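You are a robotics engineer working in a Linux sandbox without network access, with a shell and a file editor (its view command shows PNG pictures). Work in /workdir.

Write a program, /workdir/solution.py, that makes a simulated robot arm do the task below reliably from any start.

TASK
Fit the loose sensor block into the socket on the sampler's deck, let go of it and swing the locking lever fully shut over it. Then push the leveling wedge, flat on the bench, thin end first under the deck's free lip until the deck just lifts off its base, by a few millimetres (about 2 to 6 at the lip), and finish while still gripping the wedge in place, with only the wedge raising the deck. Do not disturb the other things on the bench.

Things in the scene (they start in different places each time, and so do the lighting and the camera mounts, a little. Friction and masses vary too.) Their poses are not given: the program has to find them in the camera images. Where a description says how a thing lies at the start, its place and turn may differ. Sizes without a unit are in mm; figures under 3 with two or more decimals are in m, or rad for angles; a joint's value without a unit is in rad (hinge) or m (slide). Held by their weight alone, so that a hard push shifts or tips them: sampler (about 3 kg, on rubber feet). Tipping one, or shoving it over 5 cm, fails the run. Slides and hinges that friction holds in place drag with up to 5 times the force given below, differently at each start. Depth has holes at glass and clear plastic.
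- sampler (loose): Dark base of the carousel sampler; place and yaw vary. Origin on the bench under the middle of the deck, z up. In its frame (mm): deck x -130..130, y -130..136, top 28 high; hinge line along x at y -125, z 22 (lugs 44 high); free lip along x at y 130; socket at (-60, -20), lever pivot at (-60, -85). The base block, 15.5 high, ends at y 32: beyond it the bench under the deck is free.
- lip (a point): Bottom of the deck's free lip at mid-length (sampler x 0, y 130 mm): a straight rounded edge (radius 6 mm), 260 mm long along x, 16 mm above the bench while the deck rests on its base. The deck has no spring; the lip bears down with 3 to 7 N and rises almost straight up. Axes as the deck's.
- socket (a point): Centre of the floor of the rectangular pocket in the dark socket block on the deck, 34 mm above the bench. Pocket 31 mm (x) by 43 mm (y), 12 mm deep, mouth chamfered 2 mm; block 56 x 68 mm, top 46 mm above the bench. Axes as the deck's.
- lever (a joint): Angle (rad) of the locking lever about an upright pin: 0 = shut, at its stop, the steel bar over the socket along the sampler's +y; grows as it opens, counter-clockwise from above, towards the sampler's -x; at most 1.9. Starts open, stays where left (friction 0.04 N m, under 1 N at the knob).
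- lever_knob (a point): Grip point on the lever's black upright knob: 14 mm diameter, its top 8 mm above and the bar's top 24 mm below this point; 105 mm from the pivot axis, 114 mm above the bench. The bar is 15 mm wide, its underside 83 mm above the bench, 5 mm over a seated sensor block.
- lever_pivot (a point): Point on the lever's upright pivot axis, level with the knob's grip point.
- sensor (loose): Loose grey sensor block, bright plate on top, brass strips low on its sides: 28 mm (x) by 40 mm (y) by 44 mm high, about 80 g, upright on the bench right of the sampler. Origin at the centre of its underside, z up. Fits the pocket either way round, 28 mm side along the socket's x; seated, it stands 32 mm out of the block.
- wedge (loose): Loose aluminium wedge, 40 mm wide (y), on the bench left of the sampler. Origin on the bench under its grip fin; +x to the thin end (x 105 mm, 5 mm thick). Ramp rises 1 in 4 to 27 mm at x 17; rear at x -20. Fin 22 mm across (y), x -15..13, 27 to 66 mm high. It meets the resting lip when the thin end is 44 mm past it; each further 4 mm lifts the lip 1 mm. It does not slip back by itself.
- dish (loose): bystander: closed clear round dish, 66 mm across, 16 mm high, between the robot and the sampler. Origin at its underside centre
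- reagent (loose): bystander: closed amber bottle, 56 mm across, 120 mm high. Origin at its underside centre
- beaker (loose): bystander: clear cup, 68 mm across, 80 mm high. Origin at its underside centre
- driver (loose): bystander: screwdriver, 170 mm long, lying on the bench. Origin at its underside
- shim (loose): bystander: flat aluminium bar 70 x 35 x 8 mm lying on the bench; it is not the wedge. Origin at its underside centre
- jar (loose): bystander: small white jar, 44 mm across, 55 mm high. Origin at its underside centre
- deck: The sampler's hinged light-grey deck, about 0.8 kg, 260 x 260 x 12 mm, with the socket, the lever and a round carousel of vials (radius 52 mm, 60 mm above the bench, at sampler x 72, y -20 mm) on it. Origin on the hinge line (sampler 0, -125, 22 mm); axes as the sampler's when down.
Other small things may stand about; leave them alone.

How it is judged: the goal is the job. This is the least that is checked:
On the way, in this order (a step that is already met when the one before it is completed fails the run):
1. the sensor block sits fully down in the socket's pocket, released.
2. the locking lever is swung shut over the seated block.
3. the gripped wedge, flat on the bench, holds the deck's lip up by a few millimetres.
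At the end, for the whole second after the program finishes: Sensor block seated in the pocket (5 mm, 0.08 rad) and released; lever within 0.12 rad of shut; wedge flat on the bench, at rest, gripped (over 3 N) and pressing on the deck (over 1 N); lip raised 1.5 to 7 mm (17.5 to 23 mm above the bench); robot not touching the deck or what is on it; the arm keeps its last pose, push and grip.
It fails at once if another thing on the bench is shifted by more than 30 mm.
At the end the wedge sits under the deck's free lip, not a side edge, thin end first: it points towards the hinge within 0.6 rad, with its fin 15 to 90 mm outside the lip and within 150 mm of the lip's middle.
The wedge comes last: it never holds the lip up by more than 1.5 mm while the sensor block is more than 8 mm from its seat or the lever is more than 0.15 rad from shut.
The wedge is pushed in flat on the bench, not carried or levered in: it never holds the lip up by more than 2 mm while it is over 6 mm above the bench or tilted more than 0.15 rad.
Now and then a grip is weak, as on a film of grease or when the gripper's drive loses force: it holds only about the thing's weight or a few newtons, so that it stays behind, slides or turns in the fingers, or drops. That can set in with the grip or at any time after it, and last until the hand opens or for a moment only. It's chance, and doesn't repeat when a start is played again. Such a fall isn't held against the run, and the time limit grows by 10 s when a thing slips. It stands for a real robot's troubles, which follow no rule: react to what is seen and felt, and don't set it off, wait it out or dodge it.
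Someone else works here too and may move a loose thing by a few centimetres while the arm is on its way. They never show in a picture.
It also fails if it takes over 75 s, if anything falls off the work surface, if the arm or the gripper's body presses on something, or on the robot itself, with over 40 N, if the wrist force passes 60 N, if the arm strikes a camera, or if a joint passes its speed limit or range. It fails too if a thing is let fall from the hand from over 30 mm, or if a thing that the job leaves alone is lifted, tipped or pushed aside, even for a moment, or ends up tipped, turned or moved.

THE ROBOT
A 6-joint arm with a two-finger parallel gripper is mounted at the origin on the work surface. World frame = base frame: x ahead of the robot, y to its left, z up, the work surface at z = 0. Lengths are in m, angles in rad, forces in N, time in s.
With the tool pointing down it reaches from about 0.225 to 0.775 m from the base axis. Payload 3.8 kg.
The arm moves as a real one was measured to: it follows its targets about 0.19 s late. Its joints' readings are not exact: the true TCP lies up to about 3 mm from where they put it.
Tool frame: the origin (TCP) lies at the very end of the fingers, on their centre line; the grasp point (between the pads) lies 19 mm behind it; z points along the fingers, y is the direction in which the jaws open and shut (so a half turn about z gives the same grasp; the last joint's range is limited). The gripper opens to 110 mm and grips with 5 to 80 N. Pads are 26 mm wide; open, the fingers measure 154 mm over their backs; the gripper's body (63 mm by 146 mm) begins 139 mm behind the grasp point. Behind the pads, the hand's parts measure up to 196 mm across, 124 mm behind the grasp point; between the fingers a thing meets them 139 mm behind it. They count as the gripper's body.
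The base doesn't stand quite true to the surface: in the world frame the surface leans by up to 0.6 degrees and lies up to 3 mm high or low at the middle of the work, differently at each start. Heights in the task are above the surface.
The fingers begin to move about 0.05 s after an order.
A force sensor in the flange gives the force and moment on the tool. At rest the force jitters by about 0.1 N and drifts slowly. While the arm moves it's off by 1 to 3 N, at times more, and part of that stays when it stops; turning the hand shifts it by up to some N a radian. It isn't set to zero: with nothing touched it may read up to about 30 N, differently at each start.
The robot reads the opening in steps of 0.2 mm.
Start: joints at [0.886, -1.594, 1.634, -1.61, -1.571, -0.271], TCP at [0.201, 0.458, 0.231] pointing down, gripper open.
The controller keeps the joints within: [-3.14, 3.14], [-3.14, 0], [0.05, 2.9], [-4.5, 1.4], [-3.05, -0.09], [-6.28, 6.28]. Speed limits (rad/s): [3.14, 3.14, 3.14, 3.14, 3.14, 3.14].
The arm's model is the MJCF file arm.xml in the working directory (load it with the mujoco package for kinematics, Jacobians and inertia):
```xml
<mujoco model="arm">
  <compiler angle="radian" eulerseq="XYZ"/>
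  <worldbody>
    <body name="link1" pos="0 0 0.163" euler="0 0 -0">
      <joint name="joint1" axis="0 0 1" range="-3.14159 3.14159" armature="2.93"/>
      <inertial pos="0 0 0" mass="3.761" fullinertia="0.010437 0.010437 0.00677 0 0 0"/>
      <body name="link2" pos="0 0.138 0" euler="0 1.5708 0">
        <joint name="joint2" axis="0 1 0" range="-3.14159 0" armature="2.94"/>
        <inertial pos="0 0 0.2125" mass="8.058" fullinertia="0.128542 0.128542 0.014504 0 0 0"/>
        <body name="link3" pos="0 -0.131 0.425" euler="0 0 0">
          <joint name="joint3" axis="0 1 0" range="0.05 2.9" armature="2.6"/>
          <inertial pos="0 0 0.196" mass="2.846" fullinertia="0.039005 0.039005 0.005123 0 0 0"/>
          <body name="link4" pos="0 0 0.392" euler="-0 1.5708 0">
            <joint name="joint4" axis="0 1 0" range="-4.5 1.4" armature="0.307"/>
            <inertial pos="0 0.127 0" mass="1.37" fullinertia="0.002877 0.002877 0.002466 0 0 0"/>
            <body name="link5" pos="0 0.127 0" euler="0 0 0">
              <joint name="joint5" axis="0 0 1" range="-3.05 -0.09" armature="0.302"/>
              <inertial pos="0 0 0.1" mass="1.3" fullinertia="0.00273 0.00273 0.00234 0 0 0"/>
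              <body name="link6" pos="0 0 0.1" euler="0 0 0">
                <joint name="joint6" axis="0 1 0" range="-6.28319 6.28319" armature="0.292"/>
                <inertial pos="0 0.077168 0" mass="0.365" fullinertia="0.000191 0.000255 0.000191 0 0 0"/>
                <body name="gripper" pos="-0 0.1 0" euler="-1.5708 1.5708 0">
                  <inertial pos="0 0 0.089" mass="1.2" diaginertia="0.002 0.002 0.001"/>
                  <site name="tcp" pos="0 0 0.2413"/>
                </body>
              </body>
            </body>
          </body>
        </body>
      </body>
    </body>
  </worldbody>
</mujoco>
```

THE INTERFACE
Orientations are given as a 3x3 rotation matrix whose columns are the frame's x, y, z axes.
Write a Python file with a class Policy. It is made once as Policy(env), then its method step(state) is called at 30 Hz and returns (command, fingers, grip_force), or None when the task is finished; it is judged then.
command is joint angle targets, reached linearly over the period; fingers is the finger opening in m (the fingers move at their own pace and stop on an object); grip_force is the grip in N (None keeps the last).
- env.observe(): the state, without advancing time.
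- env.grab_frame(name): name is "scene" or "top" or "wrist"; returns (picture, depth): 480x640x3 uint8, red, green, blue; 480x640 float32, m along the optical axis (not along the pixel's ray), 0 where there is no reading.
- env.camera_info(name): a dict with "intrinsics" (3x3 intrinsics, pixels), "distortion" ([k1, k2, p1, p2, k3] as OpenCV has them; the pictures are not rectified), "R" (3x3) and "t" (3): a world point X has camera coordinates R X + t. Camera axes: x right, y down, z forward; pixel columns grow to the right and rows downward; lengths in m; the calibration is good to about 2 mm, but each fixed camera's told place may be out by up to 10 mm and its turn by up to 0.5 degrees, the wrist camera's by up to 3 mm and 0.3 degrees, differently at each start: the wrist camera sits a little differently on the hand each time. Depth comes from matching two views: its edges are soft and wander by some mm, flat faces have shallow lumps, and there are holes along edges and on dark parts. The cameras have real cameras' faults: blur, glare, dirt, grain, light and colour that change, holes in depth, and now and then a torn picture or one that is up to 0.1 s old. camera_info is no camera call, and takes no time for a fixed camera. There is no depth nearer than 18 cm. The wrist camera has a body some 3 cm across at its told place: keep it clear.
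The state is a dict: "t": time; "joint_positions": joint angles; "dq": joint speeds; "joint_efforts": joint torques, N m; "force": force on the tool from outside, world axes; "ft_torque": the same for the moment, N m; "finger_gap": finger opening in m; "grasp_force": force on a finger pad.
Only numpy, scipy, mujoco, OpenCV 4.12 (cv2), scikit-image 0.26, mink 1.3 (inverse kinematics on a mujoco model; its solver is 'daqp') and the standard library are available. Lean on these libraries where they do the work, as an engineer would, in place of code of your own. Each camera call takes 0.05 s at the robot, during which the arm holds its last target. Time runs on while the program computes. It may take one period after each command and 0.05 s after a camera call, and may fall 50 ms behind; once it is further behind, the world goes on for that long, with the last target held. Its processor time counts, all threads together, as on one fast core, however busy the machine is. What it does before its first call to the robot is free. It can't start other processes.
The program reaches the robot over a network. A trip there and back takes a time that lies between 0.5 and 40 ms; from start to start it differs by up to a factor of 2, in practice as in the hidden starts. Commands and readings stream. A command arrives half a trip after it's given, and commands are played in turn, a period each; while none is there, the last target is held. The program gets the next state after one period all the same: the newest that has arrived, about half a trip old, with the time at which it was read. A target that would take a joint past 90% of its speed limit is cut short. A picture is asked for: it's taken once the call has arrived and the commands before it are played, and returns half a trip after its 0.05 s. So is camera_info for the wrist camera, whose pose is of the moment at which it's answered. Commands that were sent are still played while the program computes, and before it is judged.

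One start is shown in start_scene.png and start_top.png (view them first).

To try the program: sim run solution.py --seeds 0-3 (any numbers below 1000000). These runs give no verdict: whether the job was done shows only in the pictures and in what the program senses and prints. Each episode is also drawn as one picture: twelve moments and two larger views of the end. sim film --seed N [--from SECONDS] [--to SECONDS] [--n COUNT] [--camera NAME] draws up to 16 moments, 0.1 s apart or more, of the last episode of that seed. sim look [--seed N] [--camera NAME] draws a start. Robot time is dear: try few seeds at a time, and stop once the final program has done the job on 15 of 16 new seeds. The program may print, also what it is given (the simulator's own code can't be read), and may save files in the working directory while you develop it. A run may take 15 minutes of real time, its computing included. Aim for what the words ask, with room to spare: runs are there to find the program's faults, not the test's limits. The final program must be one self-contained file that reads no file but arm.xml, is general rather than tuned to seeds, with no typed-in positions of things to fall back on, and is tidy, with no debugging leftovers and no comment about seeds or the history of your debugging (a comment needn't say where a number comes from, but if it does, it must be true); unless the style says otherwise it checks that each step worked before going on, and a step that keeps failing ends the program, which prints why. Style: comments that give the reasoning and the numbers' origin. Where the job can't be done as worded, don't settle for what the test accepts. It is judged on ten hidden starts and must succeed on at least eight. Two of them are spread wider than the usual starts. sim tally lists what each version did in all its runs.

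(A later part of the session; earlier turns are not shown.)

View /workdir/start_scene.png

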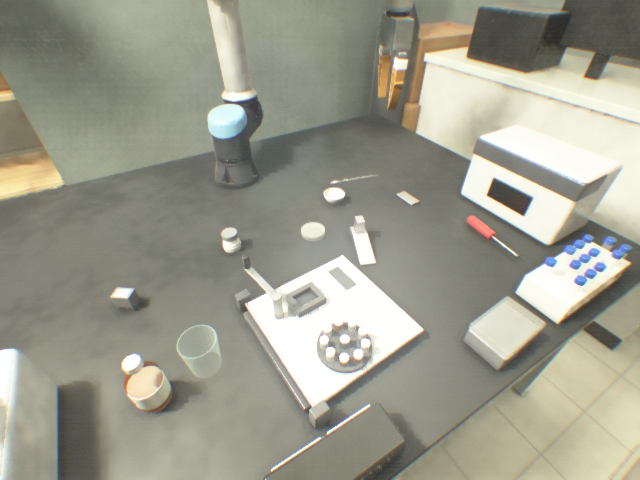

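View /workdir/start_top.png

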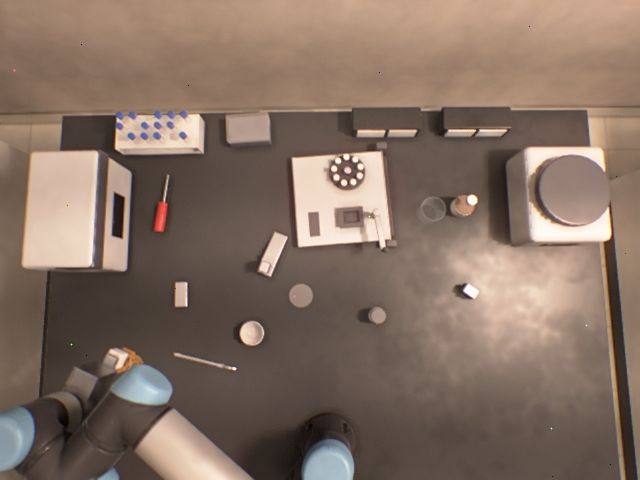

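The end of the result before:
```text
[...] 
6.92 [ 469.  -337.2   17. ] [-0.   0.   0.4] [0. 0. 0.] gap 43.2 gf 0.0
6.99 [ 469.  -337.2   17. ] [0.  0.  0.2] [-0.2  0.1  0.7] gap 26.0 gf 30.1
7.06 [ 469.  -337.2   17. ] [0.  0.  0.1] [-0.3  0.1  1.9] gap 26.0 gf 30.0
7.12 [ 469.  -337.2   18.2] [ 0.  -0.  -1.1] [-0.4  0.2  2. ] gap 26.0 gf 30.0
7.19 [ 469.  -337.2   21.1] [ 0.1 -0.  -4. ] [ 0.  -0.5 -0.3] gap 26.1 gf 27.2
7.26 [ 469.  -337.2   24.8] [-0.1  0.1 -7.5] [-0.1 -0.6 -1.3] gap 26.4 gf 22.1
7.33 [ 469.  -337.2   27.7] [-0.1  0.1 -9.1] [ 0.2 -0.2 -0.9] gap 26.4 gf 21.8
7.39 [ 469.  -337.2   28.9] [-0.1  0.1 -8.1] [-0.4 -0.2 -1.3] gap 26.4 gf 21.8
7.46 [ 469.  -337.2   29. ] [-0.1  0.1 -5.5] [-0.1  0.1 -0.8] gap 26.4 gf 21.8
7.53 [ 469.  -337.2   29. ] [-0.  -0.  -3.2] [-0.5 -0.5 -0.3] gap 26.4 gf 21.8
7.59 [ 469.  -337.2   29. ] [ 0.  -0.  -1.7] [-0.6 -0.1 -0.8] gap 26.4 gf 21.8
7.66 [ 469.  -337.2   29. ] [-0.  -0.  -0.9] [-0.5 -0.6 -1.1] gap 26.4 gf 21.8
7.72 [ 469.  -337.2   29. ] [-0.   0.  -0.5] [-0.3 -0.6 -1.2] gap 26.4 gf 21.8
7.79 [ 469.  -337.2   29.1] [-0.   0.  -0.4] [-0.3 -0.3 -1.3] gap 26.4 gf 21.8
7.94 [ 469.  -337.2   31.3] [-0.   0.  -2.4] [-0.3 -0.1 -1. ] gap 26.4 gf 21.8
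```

```bash
cd /workdir; cat > t9.py <<'E'
from lg import *
from solution import *
import glob,os
from viz import col
np.set_printoptions(suppress=True,precision=3,linewidth=200)
class Fake(Policy):
    def __init__(s):
        s.sampler=Sampler(); s.wedge=Wedge(105); s.upright=Block(40,28,44)
P=Fake(); data=[]
for f in sorted(glob.glob('data/s1*')):
    D=pickle.load(open(f,'rb')); data.append((f,D['top'][0],D['top_i'],D['scene'][0],D['scene_i']))
for f in sorted(glob.glob('data/r_*')):
    F,_=load(f[7:13]); sc=[x for x in F if x[0]=='scene']
    if sc: data.append((f,F[0][1],F[0][2],sc[0][1],sc[0][2]))
ims=[]
for f,a,ai,b,bi in data:
    top=View(*a,ai); C=Clutter(top,View(*b,bi)); pts=C.points; pts=pts[np.abs(np.hypot(pts[:,0],pts[:,1])-.52)<.32]
    P.sampler_pose,s=P.search(top,P.sampler,pts,.028,.006,.012,.1); pts=pts[P.off_sampler(pts)]; o=[f,round(s,2)]
    for th,args in ((P.wedge,(.06,.014,.006,.13)),(P.upright,(.043,.007,.005,.26))):
        q=pts
        for k in range(2):
            p,s=P.search(top,th,q,*args); o.append(f'{p[:2]} {s:.2f}'); q=q[np.hypot(*(q[:,:2]-p[:2]).T)>.04]
    print(*o)
    if '629353' in f or '633691' in f:
        x,y=np.meshgrid(np.arange(.85,.15,-.002),np.arange(.6,-.6,-.002),indexing='ij'); ims.append(np.hstack([col(C.heights(np.dstack([x,y]),0)),top.picture[70:420,:,::-1]]))
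cv2.imwrite('m.png',np.vstack(ims))
E
python t9.py
```

View /workdir/m.png

```text
data/s1_1850_33775.pkl 0.95 [0.489 0.203] 0.84 [ 0.426 -0.193] 0.72 [ 0.379 -0.241] 0.84 [ 0.68  -0.385] 0.77
data/s1_1853_14801.pkl 0.94 [0.396 0.347] 0.90 [ 0.392 -0.203] 0.70 [ 0.354 -0.25 ] 0.86 [ 0.635 -0.373] 0.72
data/s1_1854_3754.pkl 0.89 [0.31  0.349] 0.91 [ 0.348 -0.239] 0.68 [ 0.505 -0.376] 0.92 [ 0.344 -0.236] 0.86
data/s1_1856_20226.pkl 0.92 [0.417 0.255] 0.93 [ 0.534 -0.542] 0.69 [ 0.592 -0.246] 0.85 [ 0.395 -0.201] 0.82
data/s1_3295_15612.pkl 0.97 [0.51  0.241] 0.81 [ 0.546 -0.529] 0.67 [ 0.441 -0.4  ] 0.90 [ 0.337 -0.185] 0.87
data/s1_3353_7909.pkl 0.92 [0.327 0.294] 0.85 [ 0.585 -0.535] 0.69 [ 0.458 -0.251] 0.89 [ 0.662 -0.398] 0.75
data/s1_3389_11122.pkl 0.95 [0.435 0.231] 0.88 [ 0.331 -0.205] 0.68 [ 0.373 -0.292] 0.93 [ 0.336 -0.211] 0.79
data/s1_3463_19559.pkl 0.93 [0.35 0.33] 0.92 [0.486 0.57 ] 0.66 [ 0.497 -0.399] 0.87 [ 0.374 -0.215] 0.83
data/r_073021.pkl 0.91 [0.467 0.255] 0.86 [ 0.373 -0.216] 0.68 [ 0.465 -0.34 ] 0.92 [ 0.67  -0.405] 0.73
data/r_380915.pkl 0.94 [0.394 0.347] 0.92 [ 0.392 -0.202] 0.70 [ 0.353 -0.251] 0.90 [0.398 0.343] 0.72
data/r_488153.pkl 0.92 [0.468 0.433] 0.85 [ 0.579 -0.523] 0.67 [ 0.486 -0.291] 0.88 [ 0.695 -0.43 ] 0.75
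data/r_629353.pkl 0.93 [0.533 0.331] 0.75 [ 0.341 -0.173] 0.65 [ 0.491 -0.325] 0.93 [ 0.46  -0.224] 0.80
data/r_633691.pkl 0.94 [0.42  0.257] 0.85 [ 0.403 -0.203] 0.65 [ 0.592 -0.244] 0.90 [ 0.395 -0.208] 0.87
data/r_691892.pkl 0.89 [0.477 0.432] 0.82 [ 0.366 -0.173] 0.66 [ 0.481 -0.229] 0.85 [ 0.361 -0.165] 0.76
```

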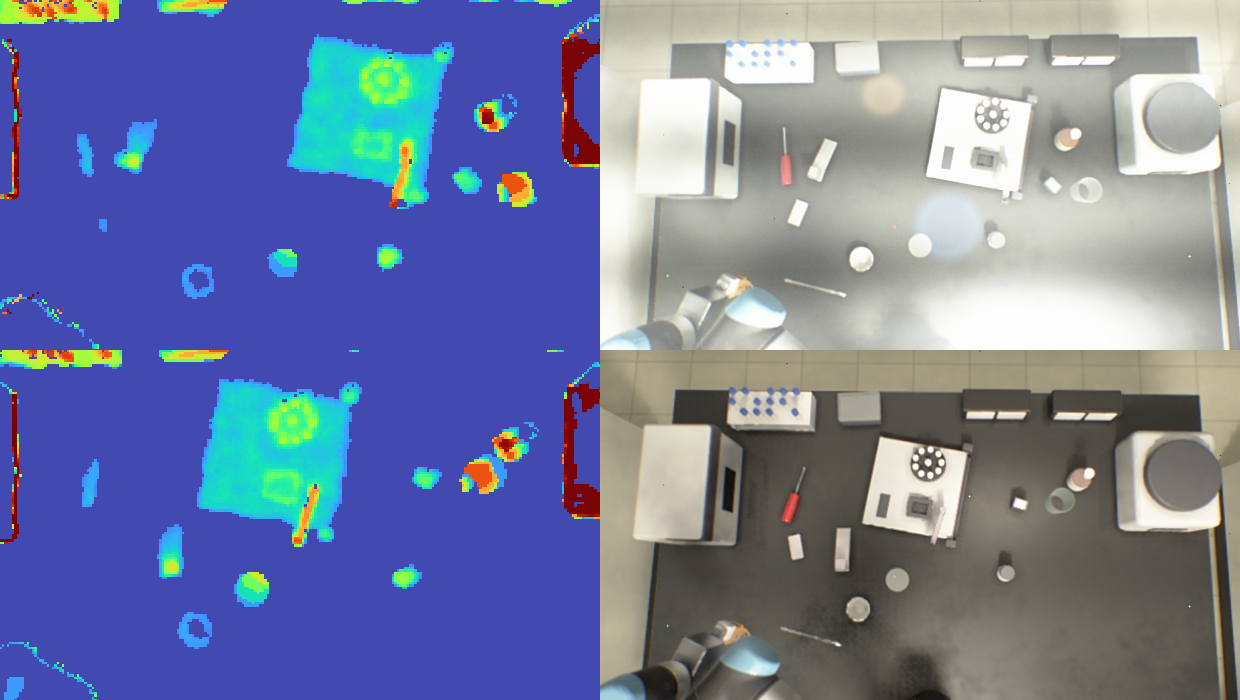

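```bash
cd /workdir; cat > e4.py <<'E'
from ed import *
# walls
between("def edge_pieces","class Template",'''def edge_pieces(segments, length, bright_inside, wall=0):
    """Cut anticlockwise edges into pieces: centre, span along it, direction from bright to dark, and its wall.

    The wall is the outward direction and the height of a side face of the same shade as the top.
    """
    pieces = []
    for a, b in segments:
        along = (b - a) / np.linalg.norm(b - a)
        a, b = a + 2 * along, b - 2 * along  # blur rounds the corners
        n = max(2, round(np.linalg.norm(b - a) / length))
        out = np.array([along[1], -along[0], 0]) / np.hypot(*along[:2])
        dark = out if bright_inside else -out
        # Edges show about 0.4 mm to their bright side, as measured in the wrist camera's pictures.
        pieces += [[(a + (b - a) * (i + 0.5) / n - 0.4 * dark) * MM, (b - a) / n * MM, dark, out + [0, 0, wall * MM]] for i in range(n)]
    return pieces


''')
rep("""edge_pieces(sides(*self.DECK)[1:], 20, True)
                              + edge_pieces(sides(*self.SOCKET_BLOCK) + sides(*self.POCKET), 8, False))""","""edge_pieces(sides(*self.DECK)[1:], 20, True) + edge_pieces(sides(*self.POCKET), 8, False)
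                              + edge_pieces(sides(*self.SOCKET_BLOCK), 8, False, wall=18))""")
rep("""        centre, span, out = (thing.edges[:, None, None, i] for i in range(3))
        pts = centre + np.linspace(-0.4, 0.4, 7)[:, None, None] * span + across[:, None] * MM * out
""","""        centre, span, dark, wall = thing.edges.transpose(1, 0, 2).copy()
        # Where a wall faces the camera, the outline is at its foot.
        facing = ((within(base @ frame(*pose), self.eye) - centre)[:, :2] * wall[:, :2]).sum(1) > 0
        centre[:, 2] -= wall[:, 2] * facing
        pts = (centre[:, None] + np.linspace(-0.4, 0.4, 7)[:, None] * span[:, None])[:, :, None] + across[:, None] * MM * dark[:, None, None]
""")
rep("p, n = thing.edges[:, 0] / MM, thing.edges[:, 2]\n        A = np.column_stack([n[:, :2], p[:, 0] * n[:, 1] - p[:, 1] * n[:, 0]])","A = np.column_stack([dark[:, :2], np.cross(centre / MM, dark)[:, 2]])")
rep("""        return self.state["grasp_force"] < 0.4 * self.grip""","""        \"\"\"A sound grip reads within a few percent of the force ordered.\"\"\"
        return self.state["grasp_force"] < 0.85 * self.grip""")
s=open('solution.py').read() if False else None
import ed
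i=ed.s.index("    def run(self):")
ed.s=ed.s[:i]+'''    def run(self):
        yield from self.persist("find the things", self.first_look)
        yield from self.persist("seat the block", self.seat_block)
        yield from self.persist("shut the lever", self.shut_lever)
        yield from self.persist("look over the bench at the lip", self.choose_lane)
        yield from self.persist("wedge the deck", self.set_wedge)
        self.say("done")

    def persist(self, name, step, tries=6):
        for _ in range(tries):
            try:
                if self.arm.held_gap is not None:
                    yield from self.put_down()
                return (yield from step())
            except Retry as why:
                self.say(f"{name}: {why}")
                reason = why
        raise Failure(f"could not {name} in {tries} tries; the last time, {reason}")

    # ------------------------------------------------------------ looking

    def fixed_view(self, name, count):
        frames = [self.env.grab_frame(name) for _ in range(count)]
        # The median cuts the grain and outvotes a torn frame.
        return View(frames[-1][0], np.median([depth for _, depth in frames], axis=0), self.env.camera_info(name))

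    def look(self, measure):
        """measure(view) of a wrist view taken at rest. A picture may be torn, so a second gets its chance."""
        yield from self.arm.settle()
        for last in (False, True):
            yield
            try:
                view = View(*self.env.grab_frame("wrist"), self.env.camera_info("wrist"), self.arm.hand())
                self.bench = view.bench
                return measure(view)
            except Retry:
                if last:
                    raise

    def world(self, pose):
        """A pose whose z is a height over the bench, in the world."""
        return np.r_[apply(self.bench, pose[:3]), pose[3:]]

    def on_sampler(self, x, y, z, yaw=0.0):
        return self.world(pose_of(frame(*self.sampler_pose) @ frame(x, y, z, yaw)))

    def from_sampler(self, pose):
        return pose_of(np.linalg.inv(frame(*self.sampler_pose)) @ frame(*pose))

    def off_sampler(self, points):
        """The points that are clear of the deck and of the hinge's lugs, which look like the block."""
        local = within(frame(*self.sampler_pose), points)
        return points[(box_distance(local, 0.135, 0.14) > 0) & (box_distance(local - [0, HINGE_Y, 0], 0.165, 0.018) > 0)]

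    def survey(self):
        """Find everything roughly, from the fixed cameras."""
        top = self.fixed_view("top", 3)
        self.bench, self.clutter = top.bench, Clutter(top, self.fixed_view("scene", 1))
        pts = self.clutter.points
        pts = pts[np.abs(np.hypot(pts[:, 0], pts[:, 1]) - 0.52) < 0.32]  # the arm's reach, and a little more
        found = top.search(self.sampler, pts, DECK_TOP, 0.006, 0.012)
        if not found or found[0][1] < GOOD_MATCH:
            raise Retry("the top camera does not show the sampler")
        self.sampler_pose = found[0][0]
        self.lever_angle, _ = self.find_lever(top, 0.008)
        # The thin black knob shows badly in depth, so enter it by its known place.
        knob = apply(frame(*self.sampler_pose) @ frame(*PIVOT, self.lever_angle), [[0, KNOB_RADIUS, 0.122]])
        self.clutter.points = np.vstack([self.clutter.points, knob])
        # From this far the jar looks much like the block, and blur lowers the fin: keep the runners-up too.
        pts = self.off_sampler(pts)
        pts = pts[np.hypot(pts[:, 0], pts[:, 1]) < 0.78]
        self.wedge_places = [pose for pose, _ in top.search(self.wedge, pts, 0.058, 0.014, 0.006, count=2)]
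        self.block_places = [pose for pose, _ in top.search(self.upright, pts, 0.043, 0.007, 0.005, count=3)]
        self.say(f"DBG top {self.sampler_pose} lever {self.lever_angle:.2f} wedge {self.wedge_places[0]} block {self.block_places[0]}")

    def first_look(self):
        yield
        self.survey()

    def survey_again(self, side):
        """Take the arm out of the top camera's way, to the left (1) or the right (-1), and survey."""
        yield from self.rise()
        yield from self.arm.move([self.home[0], side * abs(self.home[1]), self.home[2], self.arm.pose[3], 0])
        yield from self.arm.settle()
        self.survey()

    def find_lever(self, view, tol):
        base = view.bench @ frame(*self.sampler_pose)
        pose, score = view.match(self.sampler.bar, base, [*PIVOT, 0.95, 0], (0, 0, 0, 1.1, 0), (1, 1, 1, 0.01, 1), tol)
        return pose[3], score

    def find_sampler(self, view, part):
        pose, score = view.locate(part, self.sampler_pose, 0.048, 0.15)
        self.say(f"DBG sampler {pose} {score:.2f}")
        if score < 0.65:  # the fingers hide much of it, and hidden points count half
            raise Retry("the sampler is not where it was")
        self.sampler_pose = pose

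    def held_pose(self, view, thing):
        held, score = view.in_hand(thing)
        self.say(f"DBG held {held} {score:.2f} gf {self.arm.state['grasp_force']:.1f}")
        if score < 0.6:
            raise Retry("the camera does not show it in the fingers")
        return held

    # ------------------------------------------------------------ handling

    def rise(self):
        if self.arm.pose[2] < TRAVEL_Z - 0.005:
            yield from self.arm.move_z(TRAVEL_Z)

    def hover(self, xy, yaw):
        """Go to look down on a spot: 45 mm to the camera's side of the open fingers it is in plain view."""
        yield from self.rise()
        self.arm.opening = 0.11
        yield from self.arm.move([xy[0] + 0.045 * np.cos(yaw), xy[1] + 0.045 * np.sin(yaw), TRAVEL_Z, yaw, 0])

    def grasp_pose(self, thing, pose):
        return self.world(pose + [0, 0, thing.tip, thing.hand_yaw, 0])

    def finger_room(self, thing, pose, obstacles):
        """The least distance from the fingers, shut on the thing, to anything else."""
        local = within(frame(*pose), obstacles)
        own = (box_distance(local, thing.sole[:, 0].max(), thing.width / 2) < 0.007) & (local[:, 2] < thing.top + 0.008)
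        local = local[~own & (local[:, 2] > thing.tip - 0.005)]
        return box_distance(local, 0.014, thing.width / 2 + finger_thickness(local[:, 2] - thing.tip)).min(initial=1.0)

    def take(self, thing, pose, play):
        """Grip a thing from above, coming down with `play` between it and each finger. Returns its pose."""
        arm = self.arm
        self.loose = arm.opening = thing.width + 2 * play
        above = np.array([0, 0, thing.top - thing.tip + 0.008, 0, 0])
        target = self.grasp_pose(thing, pose)
        yield from arm.move([*target[:2], arm.pose[2], *target[3:]])
        yield from arm.move(target + above)

        def still_there(view):  # someone may have moved it since the last look
            seen, score = view.locate(thing, pose, 0.01, 4 * thing.turn_step)
            self.say(f"DBG close {seen} {score:.2f}")
            # Turning the hand turns the camera's error with it, which can make 9 mm.
            if score < GOOD_MATCH or np.linalg.norm(seen[:2] - pose[:2]) > 0.012:
                raise Retry("it is no longer where it was")
            return seen
        seen = yield from self.look(still_there)
        yield from arm.move(self.grasp_pose(thing, seen) + above)
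        yield from arm.tare()
        # Slowly until the fingertips are past its top, where they might land on it.
        if ((yield from arm.creep(DOWN, 0.016, 0.03, 6, coast=False))
                or (yield from arm.creep(DOWN, above[2] - 0.016, 0.05, 6))):
            raise Retry("a finger landed on something")
        yield from self.close_on(thing)
        return seen

    def close_on(self, thing):
        arm = self.arm
        arm.grip = thing.grip
        yield from arm.fingers(0.0)
        gap = arm.state["finger_gap"]
        self.say(f"DBG grip {gap:.4f} {arm.state['grasp_force']:.1f}")
        if abs(gap - thing.width) > 0.005:  # the soft pads make it read about 2 mm less
            yield from arm.fingers(self.loose)
            raise Retry(f"the fingers shut on something {gap / MM:.0f} mm wide")
        arm.held_gap = gap

    def regrip(self, thing, hand_pose):
        """Let go of a thing that stands on the bench, and grip it afresh."""
        yield from self.arm.fingers(self.loose)
        yield from self.arm.move(hand_pose, accel=0.5)
        yield from self.arm.settle()
        yield from self.close_on(thing)

    def put_down(self, distance=0.12):
        """Lower what is held until it stands, and only then let go."""
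        yield from self.arm.tare()
        yield from self.arm.creep(DOWN, min(distance, self.arm.pose[2] - self.world(self.arm.pose * [1, 1, 0, 0, 0])[2] - 0.006), 0.015, 3)
        yield from self.arm.fingers(self.loose)

    def lift_off(self, thing):
        """Lift a gripped thing a little and see that it comes along; if not, grip it afresh. Returns its pose in the hand."""
        arm = self.arm
        start = arm.pose.copy()
        for _ in range(3):
            yield from arm.move_z(start[2] + 0.012, accel=0.5)
            held = yield from self.look(lambda view: self.held_pose(view, thing))
            if not arm.grip_is_weak() and held[2] > -thing.tip - 0.004 and abs(held[4]) < 0.08:
                return held
            self.say("the grip is weak: gripping afresh")
            yield from arm.move(start, accel=0.1)
            yield from arm.settle()
            yield from self.regrip(thing, start)
        raise Retry("it keeps sliding in the fingers")

    def carry(self, thing, held, goal):
        """Carry a thing to the hand pose `goal`, no higher than what stands in the way demands."""
        arm = self.arm
        fingers = [[x, side * (thing.width / 2 + finger_thickness(z)), z]
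                   for x in (-0.014, 0.014) for side in (-1, 1) for z in np.arange(0, 0.11, 0.02)]
        body = np.vstack([apply(frame(*held), thing.sole), fingers])
        path = arm.line(goal)
        swept = posed([path(u) for u in np.linspace(0, 1, 40)], body)
        # 20 mm aside covers the top camera's errors; 18 mm below leaves room for the thing to sag.
        z = max((self.clutter.heights(swept, 0.02) - body[:, 2]).max() + 0.018, goal[2], arm.pose[2])
        self.say(f"DBG carry at {z:.3f}")
        yield from arm.move_z(z, accel=1.2)
        yield from arm.move([*goal[:2], z, *goal[3:]], speed=0.45, accel=1.2)
        if z > goal[2]:
            yield from arm.move(goal, accel=1.2)

    # ------------------------------------------------------------ the block

    def find_block(self):
        """The block's pose, and the points of everything around it."""
        if not self.block_places:
            yield from self.survey_again(1)
        if not self.block_places:
            raise Retry("the top camera does not show the block")
        place = self.block_places.pop(0)
        yield from self.hover(place, -np.pi)

        def measure(view):
            pts = view.things()
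            near = self.off_sampler(pts[np.hypot(*(pts[:, :2] - place[:2]).T) < 0.2])
            for pose, _ in view.search(self.upright, near, 0.044, 0.003, 0.005, count=2):
                pose, score = view.locate(self.upright, pose, 0.005, 0.16)
                self.say(f"DBG block {pose} {score:.2f}")
                if score > 0.78:
                    return pose, np.vstack([pts, self.clutter.unseen])
            raise Retry("the wrist camera does not show the block")
        pose, obstacles = yield from self.look(measure)
        self.clutter.forget(self.upright, place)
        self.block_places.insert(0, pose)
        return pose.copy(), obstacles

    def seat_block(self):
        arm = self.arm
        pose, obstacles = yield from self.find_block()
        # Across the narrow side leaves more room at the socket; take the other grip only for room here.
        block, seat_yaw = self.upright, np.pi / 2
        room = self.finger_room(block, pose, obstacles)
        other = self.finger_room(self.crosswise, pose + [0, 0, 0, np.pi / 2, 0], obstacles)
        self.say(f"DBG room {room:.3f} {other:.3f}")
        if room < 0.016 and other > room:
            block, seat_yaw, room, pose = self.crosswise, 0.0, other, pose + [0, 0, 0, np.pi / 2, 0]
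        # Of the two half turns, take the one on the way to the turn needed at the socket.
        midway = arm.pose[3] + wrap(self.sampler_pose[3] + seat_yaw - arm.pose[3]) / 2
        pose[3] = midway + wrap(pose[3] - midway, np.pi)
        yield from self.take(block, pose, np.clip(room / 2, 0.005, 0.01))
        held = yield from self.lift_off(block)
        yield from self.carry(block, held, self.lookout(block, seat_yaw))
        yield from self.insert(block, seat_yaw)
        yield from arm.fingers(block.width + 0.01)
        yield from self.look_at_lever(self.check_seated)
        self.say("the block is seated")

    def lookout(self, block, seat_yaw):
        """The hand 55 mm short of the socket, which is then in plain view; the block 10 mm higher than the carousel."""
        return self.on_sampler(*pose_of(frame(*SOCKET, seat_yaw) @ frame(0.055, 0, 0.036 + block.tip))[:4])

    def insert(self, block, seat_yaw):
        arm = self.arm

        def aim(view):
            self.find_sampler(view, self.sampler)
            return self.on_sampler(*SOCKET, seat_yaw), self.held_pose(view, block)
        nudge = np.zeros(5)
        for attempt in range(4):
            floor, held = yield from self.look(aim)
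            start = pose_of(frame(*floor) @ np.linalg.inv(frame(*held))) + nudge + [0, 0, POCKET_DEPTH + 0.005, 0, 0]
            yield from arm.move([*start[:2], max(arm.pose[2], start[2]), *start[3:]], accel=1.2)
            yield from arm.move(start, accel=1.2)
            yield from arm.tare()
            # At 10 mm/s the arm's lag lets the force reach about 15 N at the pocket's floor.
            yield from arm.creep(DOWN, POCKET_DEPTH + 0.008, 0.01, 4)
            push = arm.force()
            short = yield from self.look(lambda view: (view.hand @ frame(*self.held_pose(view, block)))[2, 3] - floor[2])
            self.say(f"DBG insert short {short:.4f} {push.round(1)}")
            if short < 0.003:
                return
            # On the rim it would topple if let go. The chamfer pushes it towards the pocket: go that way.
            angle = np.arctan2(push[1], push[0]) if np.hypot(*push[:2]) > 1.5 else attempt * 2.1
            nudge[:2] = 0.0015 * np.array([np.cos(angle), np.sin(angle)])
            self.say("the block stopped on the socket's rim")
            lookout = self.lookout(block, seat_yaw)
            yield from arm.move_z(lookout[2], accel=1.2)
            yield from arm.move(lookout, accel=1.2)
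        raise Failure("the block will not go into the socket")

    def check_seated(self, view):
        base = view.bench @ frame(*self.sampler_pose)
        pose, score = view.match(self.upright.fine, base, [*SOCKET, np.pi / 2, 0], (0.004, 0.004, 0.012, 0, 0), (0.001,) * 5, 0.002)
        self.say(f"DBG seated {pose[:3] - SOCKET} {score:.2f}")
        if score < GOOD_MATCH or pose[2] > SOCKET[2] + 0.003:
            raise Retry("the released block is not down in the pocket")

    # ------------------------------------------------------------ the lever

    def at_knob(self, angle, z):
        """The hand around the knob with its jaws along the knob's travel, the camera over the bar."""
        x, y, _ = apply(frame(*PIVOT, angle), [0, KNOB_RADIUS, 0])
        return self.on_sampler(x, y, z, angle + np.pi / 2)

    def look_at_lever(self, check=None):
        yield from self.rise()
        self.arm.opening = 0.04
        yield from self.arm.move(self.at_knob(self.lever_angle, TRAVEL_Z))

        def measure(view):
            self.find_sampler(view, self.sampler)
            angle, score = self.find_lever(view, 0.004)
            self.say(f"DBG lever {angle:.3f} {score:.2f}")
            if score < GOOD_MATCH:
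                raise Retry("the wrist camera does not show the lever")
            self.lever_angle = angle
            if check:
                check(view)
        yield from self.look(measure)

    def shut_lever(self):
        """Cage the knob without squeezing it: then an error in the arc's radius can't drag the sampler."""
        arm = self.arm
        if arm.pose[2] < TRAVEL_Z - 0.02:  # an earlier try ended at the knob
            yield from arm.fingers(0.04)
            yield from self.look_at_lever()
        z = 0.1  # 10 mm over the bar, 22 mm down the knob
        opened, nearly = self.lever_angle, 0.03
        yield from arm.move(self.at_knob(opened, z + 0.03))
        yield from arm.tare()
        if (yield from arm.creep(DOWN, 0.03, 0.04, 6)):
            raise Retry("a finger landed on the knob")
        arm.opening = 0.02
        start = arm.pose[3]

        def swing(u):
            pose = self.at_knob(opened + u * (nearly - opened), z)
            pose[3] = start + u * (nearly - opened)
            return pose
        yield from arm.follow(swing, speed=0.2, limit=18)  # its friction is at most 2 N at the knob
        # Feel for the stop: the cage's play and the fingers' give leave it some 6 mm further on.
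        yield from arm.tare()
        yield from arm.creep(frame(*self.sampler_pose)[:3, 0], 0.018, 0.01, 4)
        yield from arm.fingers(0.04)
        self.lever_angle = 0.0
        yield from self.look_at_lever()
        if self.lever_angle > 0.05:
            raise Retry(f"it is still {self.lever_angle:.2f} rad open")
        self.say("the lever is shut")

    # ------------------------------------------------------------ the wedge

    def choose_lane(self):
        """Choose where along the lip the wedge goes in: in the middle, unless something lies in the way."""
        yield from self.hover(self.on_sampler(0, 0.235, 0), self.sampler_pose[3] + np.pi / 2)

        def measure(view):
            self.rest = self.deck_height(view)
            pts = view.things()
            for pose, _ in view.search(self.wedge, self.off_sampler(pts), 0.066, 0.003, 0.005):
                pose, score = view.locate(self.wedge, pose, 0.005, 0.06)
                if score > GOOD_MATCH:
                    self.wedge_places.insert(0, pose)
            for pose in self.wedge_places[:1]:  # the wedge itself will not be in the way
                pts = pts[box_distance(within(frame(*pose), pts) - [0.0425, 0, 0], 0.0625, 0.02) > 0.015]
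            return within(frame(*self.sampler_pose), np.vstack([pts, self.clutter.unseen]))
        local = yield from self.look(measure)
        local = local[local[:, 1] > LIP_Y + 0.02]
        lanes = np.arange(-9, 10) * 0.01
        room = np.array([box_distance(local - [x, 0.21, 0], 0.02, 0.065).min(initial=1.0) for x in lanes])
        reach = np.array([np.hypot(*self.on_sampler(x, 0.25, 0)[:2]) for x in lanes])
        best = (np.minimum(room, 0.03) - 0.05 * np.abs(lanes) - 0.3 * np.maximum(reach - 0.73, 0)).argmax()
        self.lane = lanes[best]
        self.say(f"DBG lane {self.lane:.2f} room {room[best]:.3f} reach {reach[best]:.3f} rest {self.rest:.4f}")

    def wedge_part(self, pose):
        """The model of the wedge to match: only its rear if the deck hides its thin end."""
        nose = within(frame(*self.sampler_pose), apply(frame(*pose), [WEDGE_NOSE - 0.015, 0, 0]))
        return self.wedge_rear if box_distance(nose, 0.13, 0.136) == 0 else self.wedge

    def find_wedge(self):
        if not self.wedge_places:
            yield from self.survey_again(-1)
        if not self.wedge_places:
            raise Retry("the top camera does not show the wedge")
        place = self.wedge_places.pop(0)
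        yield from self.hover(place, place[3] + np.pi)

        def measure(view):
            pts = view.things()
            near = self.off_sampler(pts[np.hypot(*(pts[:, :2] - place[:2]).T) < 0.25])
            for part in (self.wedge, self.wedge_rear):
                for pose, _ in view.search(part, near, 0.066, 0.003, 0.005):
                    pose, score = view.locate(part, pose, 0.005, 4 * part.turn_step)
                    self.say(f"DBG wedge {pose} {score:.2f}")
                    if score > 0.76:
                        return pose
            raise Retry("the wrist camera does not show the wedge")
        pose = yield from self.look(measure)
        self.clutter.forget(self.wedge, place)
        self.wedge_places.insert(0, pose)
        return pose

    def deck_height(self, view):
        """Height of the deck's top just behind the lip, over where it should rest, scaled to the lip."""
        y = 0.112
        local = within(view.bench @ frame(*self.sampler_pose), view.cloud(2))
        strip = local[(box_distance(local - [0, y, 0], 0.11, 0.01) == 0) & (np.abs(local[:, 2] - DECK_TOP) < 0.015), 2]
        if len(strip) < 50:
            raise Retry("the wrist camera does not show the deck")
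        return (np.median(strip) - DECK_TOP) * (LIP_Y - HINGE_Y) / (y - HINGE_Y)

    def set_wedge(self):
        pose = yield from self.find_wedge()
        pose = yield from self.take(self.wedge_part(pose), pose, 0.01)
        x, y, _, yaw, _ = self.from_sampler(pose)
        lined_up = abs(wrap(yaw + np.pi / 2)) < 0.15 and abs(x) < 0.1 and 0 < y - LIP_Y < WEDGE_NOSE + 0.03
        if not lined_up:
            yield from self.bring_wedge(pose)
        yield from self.push_wedge()

    def bring_wedge(self, pose):
        """Set the gripped wedge down in its lane, with the thin end 12 mm outside the deck's edge."""
        arm, wedge = self.arm, self.wedge
        # If its thin end lies under the deck, draw it out before lifting it.
        nose, back = np.array([[WEDGE_NOSE, y, 0] for y in (-0.02, 0, 0.02)]), 0.0
        while box_distance(apply(frame(*self.from_sampler(pose)), nose - [back, 0, 0]), 0.13, 0.136).min() < 0.008:
            back += 0.005
        if back:
            yield from arm.creep(-frame(*pose)[:3, 0], back, 0.04, 18)
        held = yield from self.lift_off(wedge)

        def over_lane(held, height):
            return pose_of(frame(*self.on_sampler(self.lane, 0.148 + WEDGE_NOSE, height, -np.pi / 2)) @ np.linalg.inv(frame(*held)))

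        def measure(view):
            self.find_sampler(view, self.lip)
            self.rest = self.deck_height(view)
            return self.held_pose(view, wedge)
        yield from self.carry(wedge, held, over_lane(held, 0.02))
        held = yield from self.look(measure)
        if abs(held[4]) > 0.15:  # it hangs nose down: the bench will turn it back
            held = np.array([0, 0, -wedge.tip, wedge.hand_yaw, 0])
        yield from arm.move(over_lane(held, 0.005), accel=1.2)
        yield from arm.tare()
        yield from arm.creep(DOWN, 0.01, 0.008, 3)

    def push_wedge(self):
        arm = self.arm

        def measure(view):
            expected = pose_of(view.hand @ frame(yaw=self.wedge.hand_yaw))
            held = self.held_pose(view, self.wedge_part(expected))
            return held, pose_of(np.linalg.inv(view.bench) @ view.hand @ frame(*held)), self.deck_height(view) - self.rest
        for _ in range(8):
            held, pose, lift = yield from self.look(measure)
            by_place = (LIP_Y - (self.from_sampler(pose)[1] - WEDGE_NOSE) - WEDGE_MEETS) * WEDGE_SLOPE
            self.say(f"DBG local {self.from_sampler(pose)} by place {by_place:.4f} lift {lift:.4f} f {arm.force().round(1)}")
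            if arm.grip_is_weak() or abs(held[0]) > 0.008 or abs(held[4]) > 0.06 or abs(pose[4]) > 0.04 or pose[2] > 0.003:
                self.say("the wedge has slipped or is not flat: gripping afresh")
                yield from self.regrip(self.wedge, self.grasp_pose(self.wedge, pose * [1, 1, 0, 1, 0]))
                yield from arm.tare()
            elif abs(lift - LIFT) < 1.2 * MM:
                self.say(f"the lip is up by {lift / MM:.1f} mm")
                return
            else:
                # Once the lip is up, its own height is the surest measure of how far there is to go.
                yield from self.slide((LIFT - (lift if lift > 1 * MM else by_place)) / WEDGE_SLOPE)
        raise Retry("the lip will not come to its height")

    def slide(self, distance):
        """Slide the wedge along the bench towards the hinge. Stops early if the grip weakens."""
        arm = self.arm
        direction = -(self.bench @ frame(*self.sampler_pose))[:3, 1] * np.sign(distance)
        left = abs(distance)
        while left > 0 and not arm.grip_is_weak():
            advance = min(left, (0.04 if left > 0.02 else 0.02) * DT)  # slower while it bears the lip
            ease = np.clip((arm.force()[2] - 6) * 0.01 * MM, 0, 0.1 * MM)  # up a little if it bears down hard
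            arm.aim(arm.pose + np.r_[direction * advance + [0, 0, ease], 0, 0])
            left -= advance
            yield
            if np.hypot(*arm.force()[:2]) > 18:  # lifting the lip takes under 10 N
                arm.halt()
                raise Retry("the wedge is stuck")
'''
rep("    def locate(self, thing",'''    def search(self, thing, points, height, spread, cell, z=0.0, count=1):
        """The best few rough (pose, score) of a thing, tried at every turn wherever something has its height."""
        xy = np.unique(np.rint(points[np.abs(points[:, 2] - height) < spread, :2] / cell), axis=0) * cell
        if not len(xy):
            return []
        yaws = np.arange(0, 2 * np.pi, 7 * thing.turn_step)
        poses = np.zeros((len(xy) * len(yaws), 5))
        poses[:, :2], poses[:, 2], poses[:, 3] = np.repeat(xy, len(yaws), 0), z, np.tile(yaws, len(xy))
        scores, found = self.score(thing.rough, self.bench, poses, 1.2 * spread if spread < 0.005 else 0.008), []
        while len(found) < count and scores.max() > 0:
            best = poses[scores.argmax()]
            found.append(self.match(thing.rough, self.bench, best, (0.009, 0.009, 0, 0.1, 0), (0.003, 0.003, 1, 0.025, 1), 1.2 * spread if spread < 0.005 else 0.008))
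            scores[np.hypot(*(poses[:, :2] - best[:2]).T) < 0.04] = 0
        return sorted(found, key=lambda f: -f[1])

    def locate(self, thing''')
rep("1.2 * spread if spread < 0.005 else 0.008","tol",2)
rep("        scores, found = self.score","        tol = 0.008 if self.hand is None else 0.004  # the fixed cameras' depth is twice as rough\n        scores, found = self.score")
rep("FLIP = np.diag","DOWN = np.array([0.0, 0.0, -1.0])\nFLIP = np.diag")
rep("""                arm.held_gap = None
                self.job""","""                arm.held_gap = None
                self.say(f"DBG dropped at {arm.hand()[:3, 3]}")
                # It is most likely under the hand, so look there first.
                place = pose_of(arm.hand() @ frame(yaw=np.pi)) * [1, 1, 0, 1, 0]
                (self.wedge_places if arm.grip == Wedge.grip else self.block_places)[:1] = [place]
                self.job""")
rep("""        arm.state = state
""","""        arm.state = state
        if arm.held_gap is not None and arm.grip_is_weak() != getattr(self, "_w", False):  # DBG
            self._w = arm.grip_is_weak()  # DBG
            self.say(f"DBG weak {self._w} {state['grasp_force']:.1f} z {arm.hand()[2, 3]:.3f}")
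""")
rep("        self.rest = 0.0\n","")
save()
E
python e4.py; python t8.py; sh mk.sh 14-19 > o.txt; grep -v "DBG \(sampler\|close\|lever\|top\)" o.txt
```

```text
073021 3 socket [636.69 -43.78  33.83] 0.77 rel [50.09  1.65 37.64] [-1.5  0.3] bench [-0.38  0.6 ]
073021 4 socket [635.03 -45.31  33.86] 0.61 rel [ 1.73 -1.45  0.35] [-2.1  0.4] bench [-0.39  0.63]
  released [ 1.71 -0.85 -0.  ] -0.04414340710598816
629353 3 socket [ 571.74 -141.04   31.65] 0.76 rel [50.8  10.75 34.38] [ 1.1 -3.3] bench [0.07 0.09]
629353 4 socket [ 569.54 -143.43   31.65] 0.62 rel [ 4.61 -1.85 11.2 ] [ 0.6 -4.6] bench [0.09 0.1 ]
629353 5 socket [ 571.69 -141.5    31.72] 0.79 rel [56.55  1.67 32.91] [ 4.  -3.3] bench [0.05 0.08]
629353 6 socket [ 570.9  -141.89   31.63] 0.61 rel [0.57 0.71 0.63] [-4.2 -1.5] bench [0.1  0.12]
  released [1.9  0.78 0.  ] -4.712306007076368
488153 3 socket [528.66  67.27  34.86] 0.78 rel [58.71  0.98 38.52] [-1.4 -0.4] bench [ 0.91 -0.15]
488153 4 socket [527.42  64.29  35.22] 0.61 rel [ 3.03 -0.82  1.18] [-0.6  0.3] bench [ 0.95 -0.11]
  released [ 0.94 -1.32  0.  ] -1.5035517686678532
691892 3 socket [577.2   21.07  35.38] 0.78 rel [59.31 -6.46 36.5 ] [0.  0.8] bench [-0.84  0.27]
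691892 4 socket [575.94  20.24  35.24] 0.61 rel [ 1.91 -1.04  0.62] [1.1 0.3] bench [-0.75  0.27]
  released [ 1.24 -0.56 -0.  ] 2.64708303775938
seed 14: ran (45.34 s, 0.12 s of it while the program computed)
  peaks (forces smoothed over 0.04 s; joint_speed as a share of its limit): {'wrist_N': 10.61, 'joint_speed': 0.68}
  printed:
    log data/r_165421.pkl
      2.9 s  DBG block [ 0.5356 -0.2791  0.      2.3033  0.    ] 0.93
      2.9 s  DBG room 0.060 0.054
      6.9 s  DBG grip 0.0261 30.0
      7.6 s  DBG held [-0.0004  0.0007 -0.0162  0.0584  0.0094] 0.77 gf 30.0
      7.6 s  DBG carry at 0.125
     10.4 s  DBG held [ 0.0001  0.0006 -0.0165  0.0481  0.0001] 0.76 gf 30.0
     12.5 s  DBG held [-0.0001  0.0004 -0.0164  0.0478  0.0033] 0.76 gf 30.0
     12.5 s  DBG insert short 0.0125 [-1.5 -0.2  4.9]
     12.5 s  the block stopped on the socket's rim
     13.9 s  DBG held [ 0.0006  0.0005 -0.0164  0.0348  0.0021] 0.76 gf 30.0
     15.9 s  DBG held [ 0.0002  0.0002 -0.0162  0.0563  0.0025] 0.77 gf 30.0
     15.9 s  DBG insert short 0.0130 [-2.2  0.9  6.9]
     15.9 s  the block stopped on the socket's rim
     17.3 s  DBG held [ 0.0004  0.0004 -0.0163  0.028   0.0067] 0.76 gf 30.0
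     20.5 s  DBG held [-0.0003  0.0002 -0.0163  0.0368  0.0083] 0.76 gf 30.0
     20.5 s  DBG insert short 0.0012 [-1.5  1.2  5.4]
     23.5 s  DBG seated [0.0001 0.0012 0.0005] 0.88
     23.5 s  the block is seated
     30.1 s  the lever is shut
     31.5 s  DBG lane 0.00 room 0.076 reach 0.585 rest 0.0004
     32.8 s  DBG wedge [0.5511 0.4108 0.     5.564  0.    ] 0.92
     36.2 s  DBG grip 0.0199 50.0
     37.0 s  DBG held [ 0.0005  0.0004 -0.0347  3.141   0.0002] 0.77 gf 50.0
     37.0 s  DBG carry at 0.084
     39.3 s  DBG held [ 0.001   0.0005 -0.0348 -3.1372 -0.0019] 0.77 gf 50.0
     40.9 s  DBG held [ 0.0014  0.0002 -0.0347 -3.1374 -0.0046] 0.80 gf 50.0
     40.9 s  DBG local [ 0.0004  0.2534  0.0002 -1.571  -0.0004] by place -0.0156 lift -0.0000 f [-0.7 -0.1  8.8]
     44.0 s  DBG held [ 0.0009  0.0014 -0.0347 -3.1028  0.0033] 0.77 gf 50.0
     44.0 s  DBG local [-0.0007  0.1751  0.0003 -1.536   0.0089] by place 0.0040 lift 0.0036 f [-0.4  3.9  3.8]
     44.0 s  the lip is up by 3.6 mm
     44.0 s  done
seed 15: ran (41.43 s, 0.11 s of it while the program computed)
  peaks (forces smoothed over 0.04 s; joint_speed as a share of its limit): {'wrist_N': 12.3, 'joint_speed': 0.7}
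  printed:
    log data/r_522689.pkl
      3.0 s  DBG block [ 0.3736 -0.2888  0.      4.4275  0.    ] 0.93
      3.0 s  DBG room 0.071 0.054
      7.7 s  DBG grip 0.0260 30.0
      8.5 s  DBG held [-0.0004 -0.003  -0.0164 -0.0036 -0.0078] 0.77 gf 30.0
      8.5 s  DBG carry at 0.140
     11.8 s  DBG held [-0.0002 -0.0027 -0.0166 -0.0035 -0.0077] 0.78 gf 30.0
     15.1 s  DBG held [-0.0001 -0.003  -0.0164  0.0116 -0.0145] 0.78 gf 30.0
     15.1 s  DBG insert short 0.0012 [-2.1 -0.2  7.6]
     17.8 s  DBG seated [0.0026 0.0016 0.0002] 0.93
     17.8 s  the block is seated
     24.5 s  the lever is shut
     25.9 s  DBG lane 0.00 room 0.131 reach 0.713 rest 0.0002
     28.0 s  DBG wedge [0.4061 0.4149 0.     0.4837 0.    ] 0.92
     31.4 s  DBG grip 0.0198 50.0
     32.1 s  DBG held [ 0.0001 -0.0019 -0.0345  3.1398  0.0013] 0.78 gf 50.0
     32.1 s  DBG carry at 0.081
     35.0 s  DBG held [-0.0004 -0.0028 -0.035  -3.1387  0.0013] 0.80 gf 50.0
     36.6 s  DBG held [-0.0003 -0.0031 -0.0348  3.141   0.0037] 0.82 gf 50.0
     36.6 s  DBG local [ 0.0004  0.2531  0.0003 -1.5743 -0.0131] by place -0.0155 lift -0.0000 f [-1.1 -0.5  6.1]
     40.0 s  DBG held [-0.0005 -0.0029 -0.0348  3.1379  0.0239] 0.79 gf 50.0
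     40.0 s  DBG local [ 0.0003  0.1756  0.     -1.577   0.0086] by place 0.0039 lift 0.0034 f [0.5 3.9 3.9]
     40.0 s  the lip is up by 3.4 mm
     40.0 s  done
seed 16: ran (40.03 s, 0.11 s of it while the program computed)
  peaks (forces smoothed over 0.04 s; joint_speed as a share of its limit): {'wrist_N': 6.2, 'joint_speed': 0.68}; upsets: ['sensor was moved 20 mm at 2.4 s']
  printed:
    log data/r_791989.pkl
      3.4 s  DBG block [ 0.4816 -0.4728  0.      2.248   0.    ] 0.92
      3.4 s  DBG room 0.065 0.017
      7.4 s  DBG grip 0.0260 30.0
      8.1 s  DBG held [-0.0002 -0.0006 -0.0167  0.0097 -0.0013] 0.77 gf 30.0
      8.1 s  DBG carry at 0.118
     11.8 s  DBG held [-0.0003 -0.0007 -0.017  -0.0057  0.001 ] 0.77 gf 30.0
     15.1 s  DBG held [-0.0007 -0.0006 -0.0165  0.0068  0.0041] 0.78 gf 30.0
     15.1 s  DBG insert short 0.0002 [-0.4  0.1  4.1]
     17.6 s  DBG seated [0.0018 0.0023 0.    ] 0.92
     17.6 s  the block is seated
     24.0 s  the lever is shut
     25.5 s  DBG lane -0.02 room 0.096 reach 0.726 rest 0.0000
     27.3 s  DBG wedge [0.4554 0.3271 0.     0.0867 0.    ] 0.95
     30.5 s  DBG grip 0.0193 50.0
     31.2 s  DBG held [ 0.0004 -0.0002 -0.0353  3.1324  0.0049] 0.80 gf 50.0
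     31.2 s  DBG carry at 0.071
     33.6 s  DBG held [-0.0007 -0.0008 -0.0357  3.1341  0.0091] 0.79 gf 50.0
     35.2 s  DBG held [-0.0001 -0.0007 -0.0356  3.1363  0.0068] 0.80 gf 50.0
     35.2 s  DBG local [-0.0201  0.2536 -0.0002 -1.5687 -0.0024] by place -0.0156 lift -0.0000 f [-0.9 -0.6  5.4]
     38.7 s  DBG held [-0.0013 -0.0003 -0.0356 -3.1322  0.0128] 0.80 gf 50.0
     38.7 s  DBG local [-0.0204  0.1747 -0.0002 -1.5534  0.0049] by place 0.0041 lift 0.0033 f [0.2 4.3 3.5]
     38.7 s  the lip is up by 3.3 mm
     38.7 s  done
seed 17: ran (39.25 s, 0.11 s of it while the program computed)
  peaks (forces smoothed over 0.04 s; joint_speed as a share of its limit): {'wrist_N': 8.9, 'joint_speed': 0.72}
  printed:
    log data/r_512751.pkl
      3.2 s  DBG block [ 0.3812 -0.375   0.      4.8066  0.    ] 0.90
      3.2 s  DBG room 0.088 0.092
      7.7 s  DBG grip 0.0260 30.0
      8.5 s  DBG held [ 0.0004 -0.0004 -0.0167  0.0081 -0.013 ] 0.76 gf 30.0
      8.5 s  DBG carry at 0.157
     11.7 s  DBG held [ 0.0001 -0.0007 -0.0169  0.0066 -0.0106] 0.76 gf 30.0
     15.0 s  DBG held [ 0.0003 -0.0008 -0.0167  0.0083 -0.0197] 0.76 gf 30.0
     15.0 s  DBG insert short 0.0006 [-1.4 -0.3  4.4]
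     17.6 s  DBG seated [0.0014 0.0013 0.    ] 0.95
     17.6 s  the block is seated
     23.6 s  the lever is shut
     25.1 s  DBG lane 0.00 room 0.191 reach 0.646 rest 0.0001
     26.6 s  DBG wedge [0.4557 0.3133 0.     6.2457 0.    ] 0.92
     30.0 s  DBG grip 0.0198 50.0
     30.8 s  DBG held [-0.0001  0.0001 -0.0351 -3.1376 -0.0019] 0.78 gf 50.0
     30.8 s  DBG carry at 0.085
     33.3 s  DBG held [-0.0015 -0.0011 -0.0354  3.1363  0.0019] 0.77 gf 50.0
     33.6 s  DBG weak True 37.2 z 0.058
     33.6 s  DBG weak False 51.3 z 0.055
     34.9 s  DBG held [ 0.0012 -0.0008 -0.0368  3.1369  0.0323] 0.73 gf 50.0
     34.9 s  DBG local [-0.      0.2554  0.0016 -1.5702  0.0188] by place -0.0161 lift -0.0000 f [ 0.4 -0.9  1.1]
     37.9 s  DBG held [ 0.0002 -0.0002 -0.037  -3.112   0.0345] 0.77 gf 50.0
     37.9 s  DBG local [-0.0006  0.1751  0.0014 -1.5354  0.0226] by place 0.0040 lift 0.0039 f [0.8 5.  2.2]
     37.9 s  the lip is up by 3.9 mm
     37.9 s  done
seed 18: ran (40.72 s, 0.12 s of it while the program computed)
  peaks (forces smoothed over 0.04 s; joint_speed as a share of its limit): {'wrist_N': 11.35, 'joint_speed': 0.69}; upsets: ['sensor was moved 35 mm at 2.4 s']
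  printed:
    log data/r_395254.pkl
      3.2 s  DBG block [ 0.5945 -0.3748  0.      1.4868  0.    ] 0.90
      3.2 s  DBG room 0.009 0.000
      7.8 s  DBG grip 0.0260 30.0
      8.5 s  DBG held [-0.0003  0.0004 -0.0163 -0.023   0.0012] 0.78 gf 30.0
      8.5 s  DBG carry at 0.130
     11.9 s  DBG held [ 0.      0.0002 -0.0164  0.0169  0.0072] 0.78 gf 30.0
     15.2 s  DBG held [-0.0006  0.0003 -0.0162 -0.0075  0.0045] 0.78 gf 30.0
     15.2 s  DBG insert short 0.0014 [-1.7  0.8  7.5]
     18.2 s  DBG seated [0.0005 0.0002 0.0001] 0.94
     18.2 s  the block is seated
     25.0 s  the lever is shut
     26.4 s  DBG lane 0.00 room 0.135 reach 0.726 rest 0.0003
     28.2 s  DBG wedge [0.4868 0.2428 0.     6.0838 0.    ] 0.95
     31.7 s  DBG grip 0.0198 50.0
     32.4 s  DBG held [ 0.0012 -0.     -0.0345  3.133  -0.0039] 0.79 gf 50.0
     32.4 s  DBG carry at 0.085
     34.9 s  DBG held [-0.0003  0.0006 -0.035  -3.1411 -0.0011] 0.79 gf 50.0
     36.5 s  DBG held [ 0.0012  0.0002 -0.0348  3.1371 -0.0026] 0.82 gf 50.0
     36.5 s  DBG local [ 0.0004  0.2545  0.0004 -1.5758 -0.0075] by place -0.0159 lift 0.0000 f [-0.9 -0.2  5.8]
     39.4 s  DBG held [ 0.0007  0.0009 -0.0347 -3.1145  0.0158] 0.80 gf 50.0
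     39.4 s  DBG local [-0.0003  0.1754  0.0003 -1.544   0.0123] by place 0.0039 lift 0.0035 f [0.6 3.  2.6]
     39.4 s  the lip is up by 3.5 mm
     39.4 s  done
seed 19: ran (40.38 s, 0.09 s of it while the program computed)
  peaks (forces smoothed over 0.04 s; joint_speed as a share of its limit): {'wrist_N': 12.65, 'joint_speed': 0.71}
  printed:
    log data/r_608095.pkl
      3.3 s  DBG block [ 0.3689 -0.4151  0.      1.5768  0.    ] 0.91
      3.3 s  DBG room 0.178 0.172
      7.8 s  DBG grip 0.0260 30.0
      8.5 s  DBG held [ 0.0002 -0.0019 -0.0169  0.0088 -0.004 ] 0.77 gf 30.0
      8.5 s  DBG carry at 0.123
     12.3 s  DBG held [ 0.0004 -0.0018 -0.0171  0.006  -0.0098] 0.76 gf 30.0
     15.6 s  DBG held [ 0.0002 -0.0018 -0.0169  0.0073 -0.0066] 0.77 gf 30.0
     15.6 s  DBG insert short 0.0001 [-1.7 -1.6  6.5]
     18.4 s  DBG seated [ 0.0018  0.0026 -0.0001] 0.92
     18.4 s  the block is seated
     24.6 s  the lever is shut
     26.1 s  DBG lane 0.00 room 0.140 reach 0.694 rest -0.0000
     27.7 s  DBG wedge [0.3125 0.373  0.     5.9817 0.    ] 0.90
     31.1 s  DBG grip 0.0198 50.0
     31.8 s  DBG held [-0.0001 -0.0013 -0.0353  3.132  -0.0079] 0.78 gf 50.0
     31.8 s  DBG carry at 0.082
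     34.5 s  DBG held [-0.0012 -0.002  -0.0355  3.1308 -0.0036] 0.78 gf 50.0
     36.2 s  DBG held [-0.0003 -0.0019 -0.0354  3.1342 -0.0049] 0.81 gf 50.0
     36.2 s  DBG local [ 0.      0.2539 -0.0002 -1.5673 -0.0068] by place -0.0157 lift -0.0000 f [-0.9 -0.2  6.2]
     39.0 s  DBG held [-0.002  -0.0014 -0.0355 -3.1283  0.0009] 0.78 gf 50.0
     39.0 s  DBG local [-0.0007  0.1742 -0.0004 -1.5464  0.0001] by place 0.0042 lift 0.0033 f [0.5 3.5 0.8]
     39.0 s  the lip is up by 3.3 mm
     39.0 s  done
seed 14 drawn, picture: /workdir/pics/film_23_14.png
seed 15 drawn, picture: /workdir/pics/film_23_15.png
seed 16 drawn, picture: /workdir/pics/film_23_16.png
seed 17 drawn, picture: /workdir/pics/film_23_17.png
seed 18 drawn, picture: /workdir/pics/film_23_18.png
seed 19 drawn, picture: /workdir/pics/film_23_19.png
6 run
```

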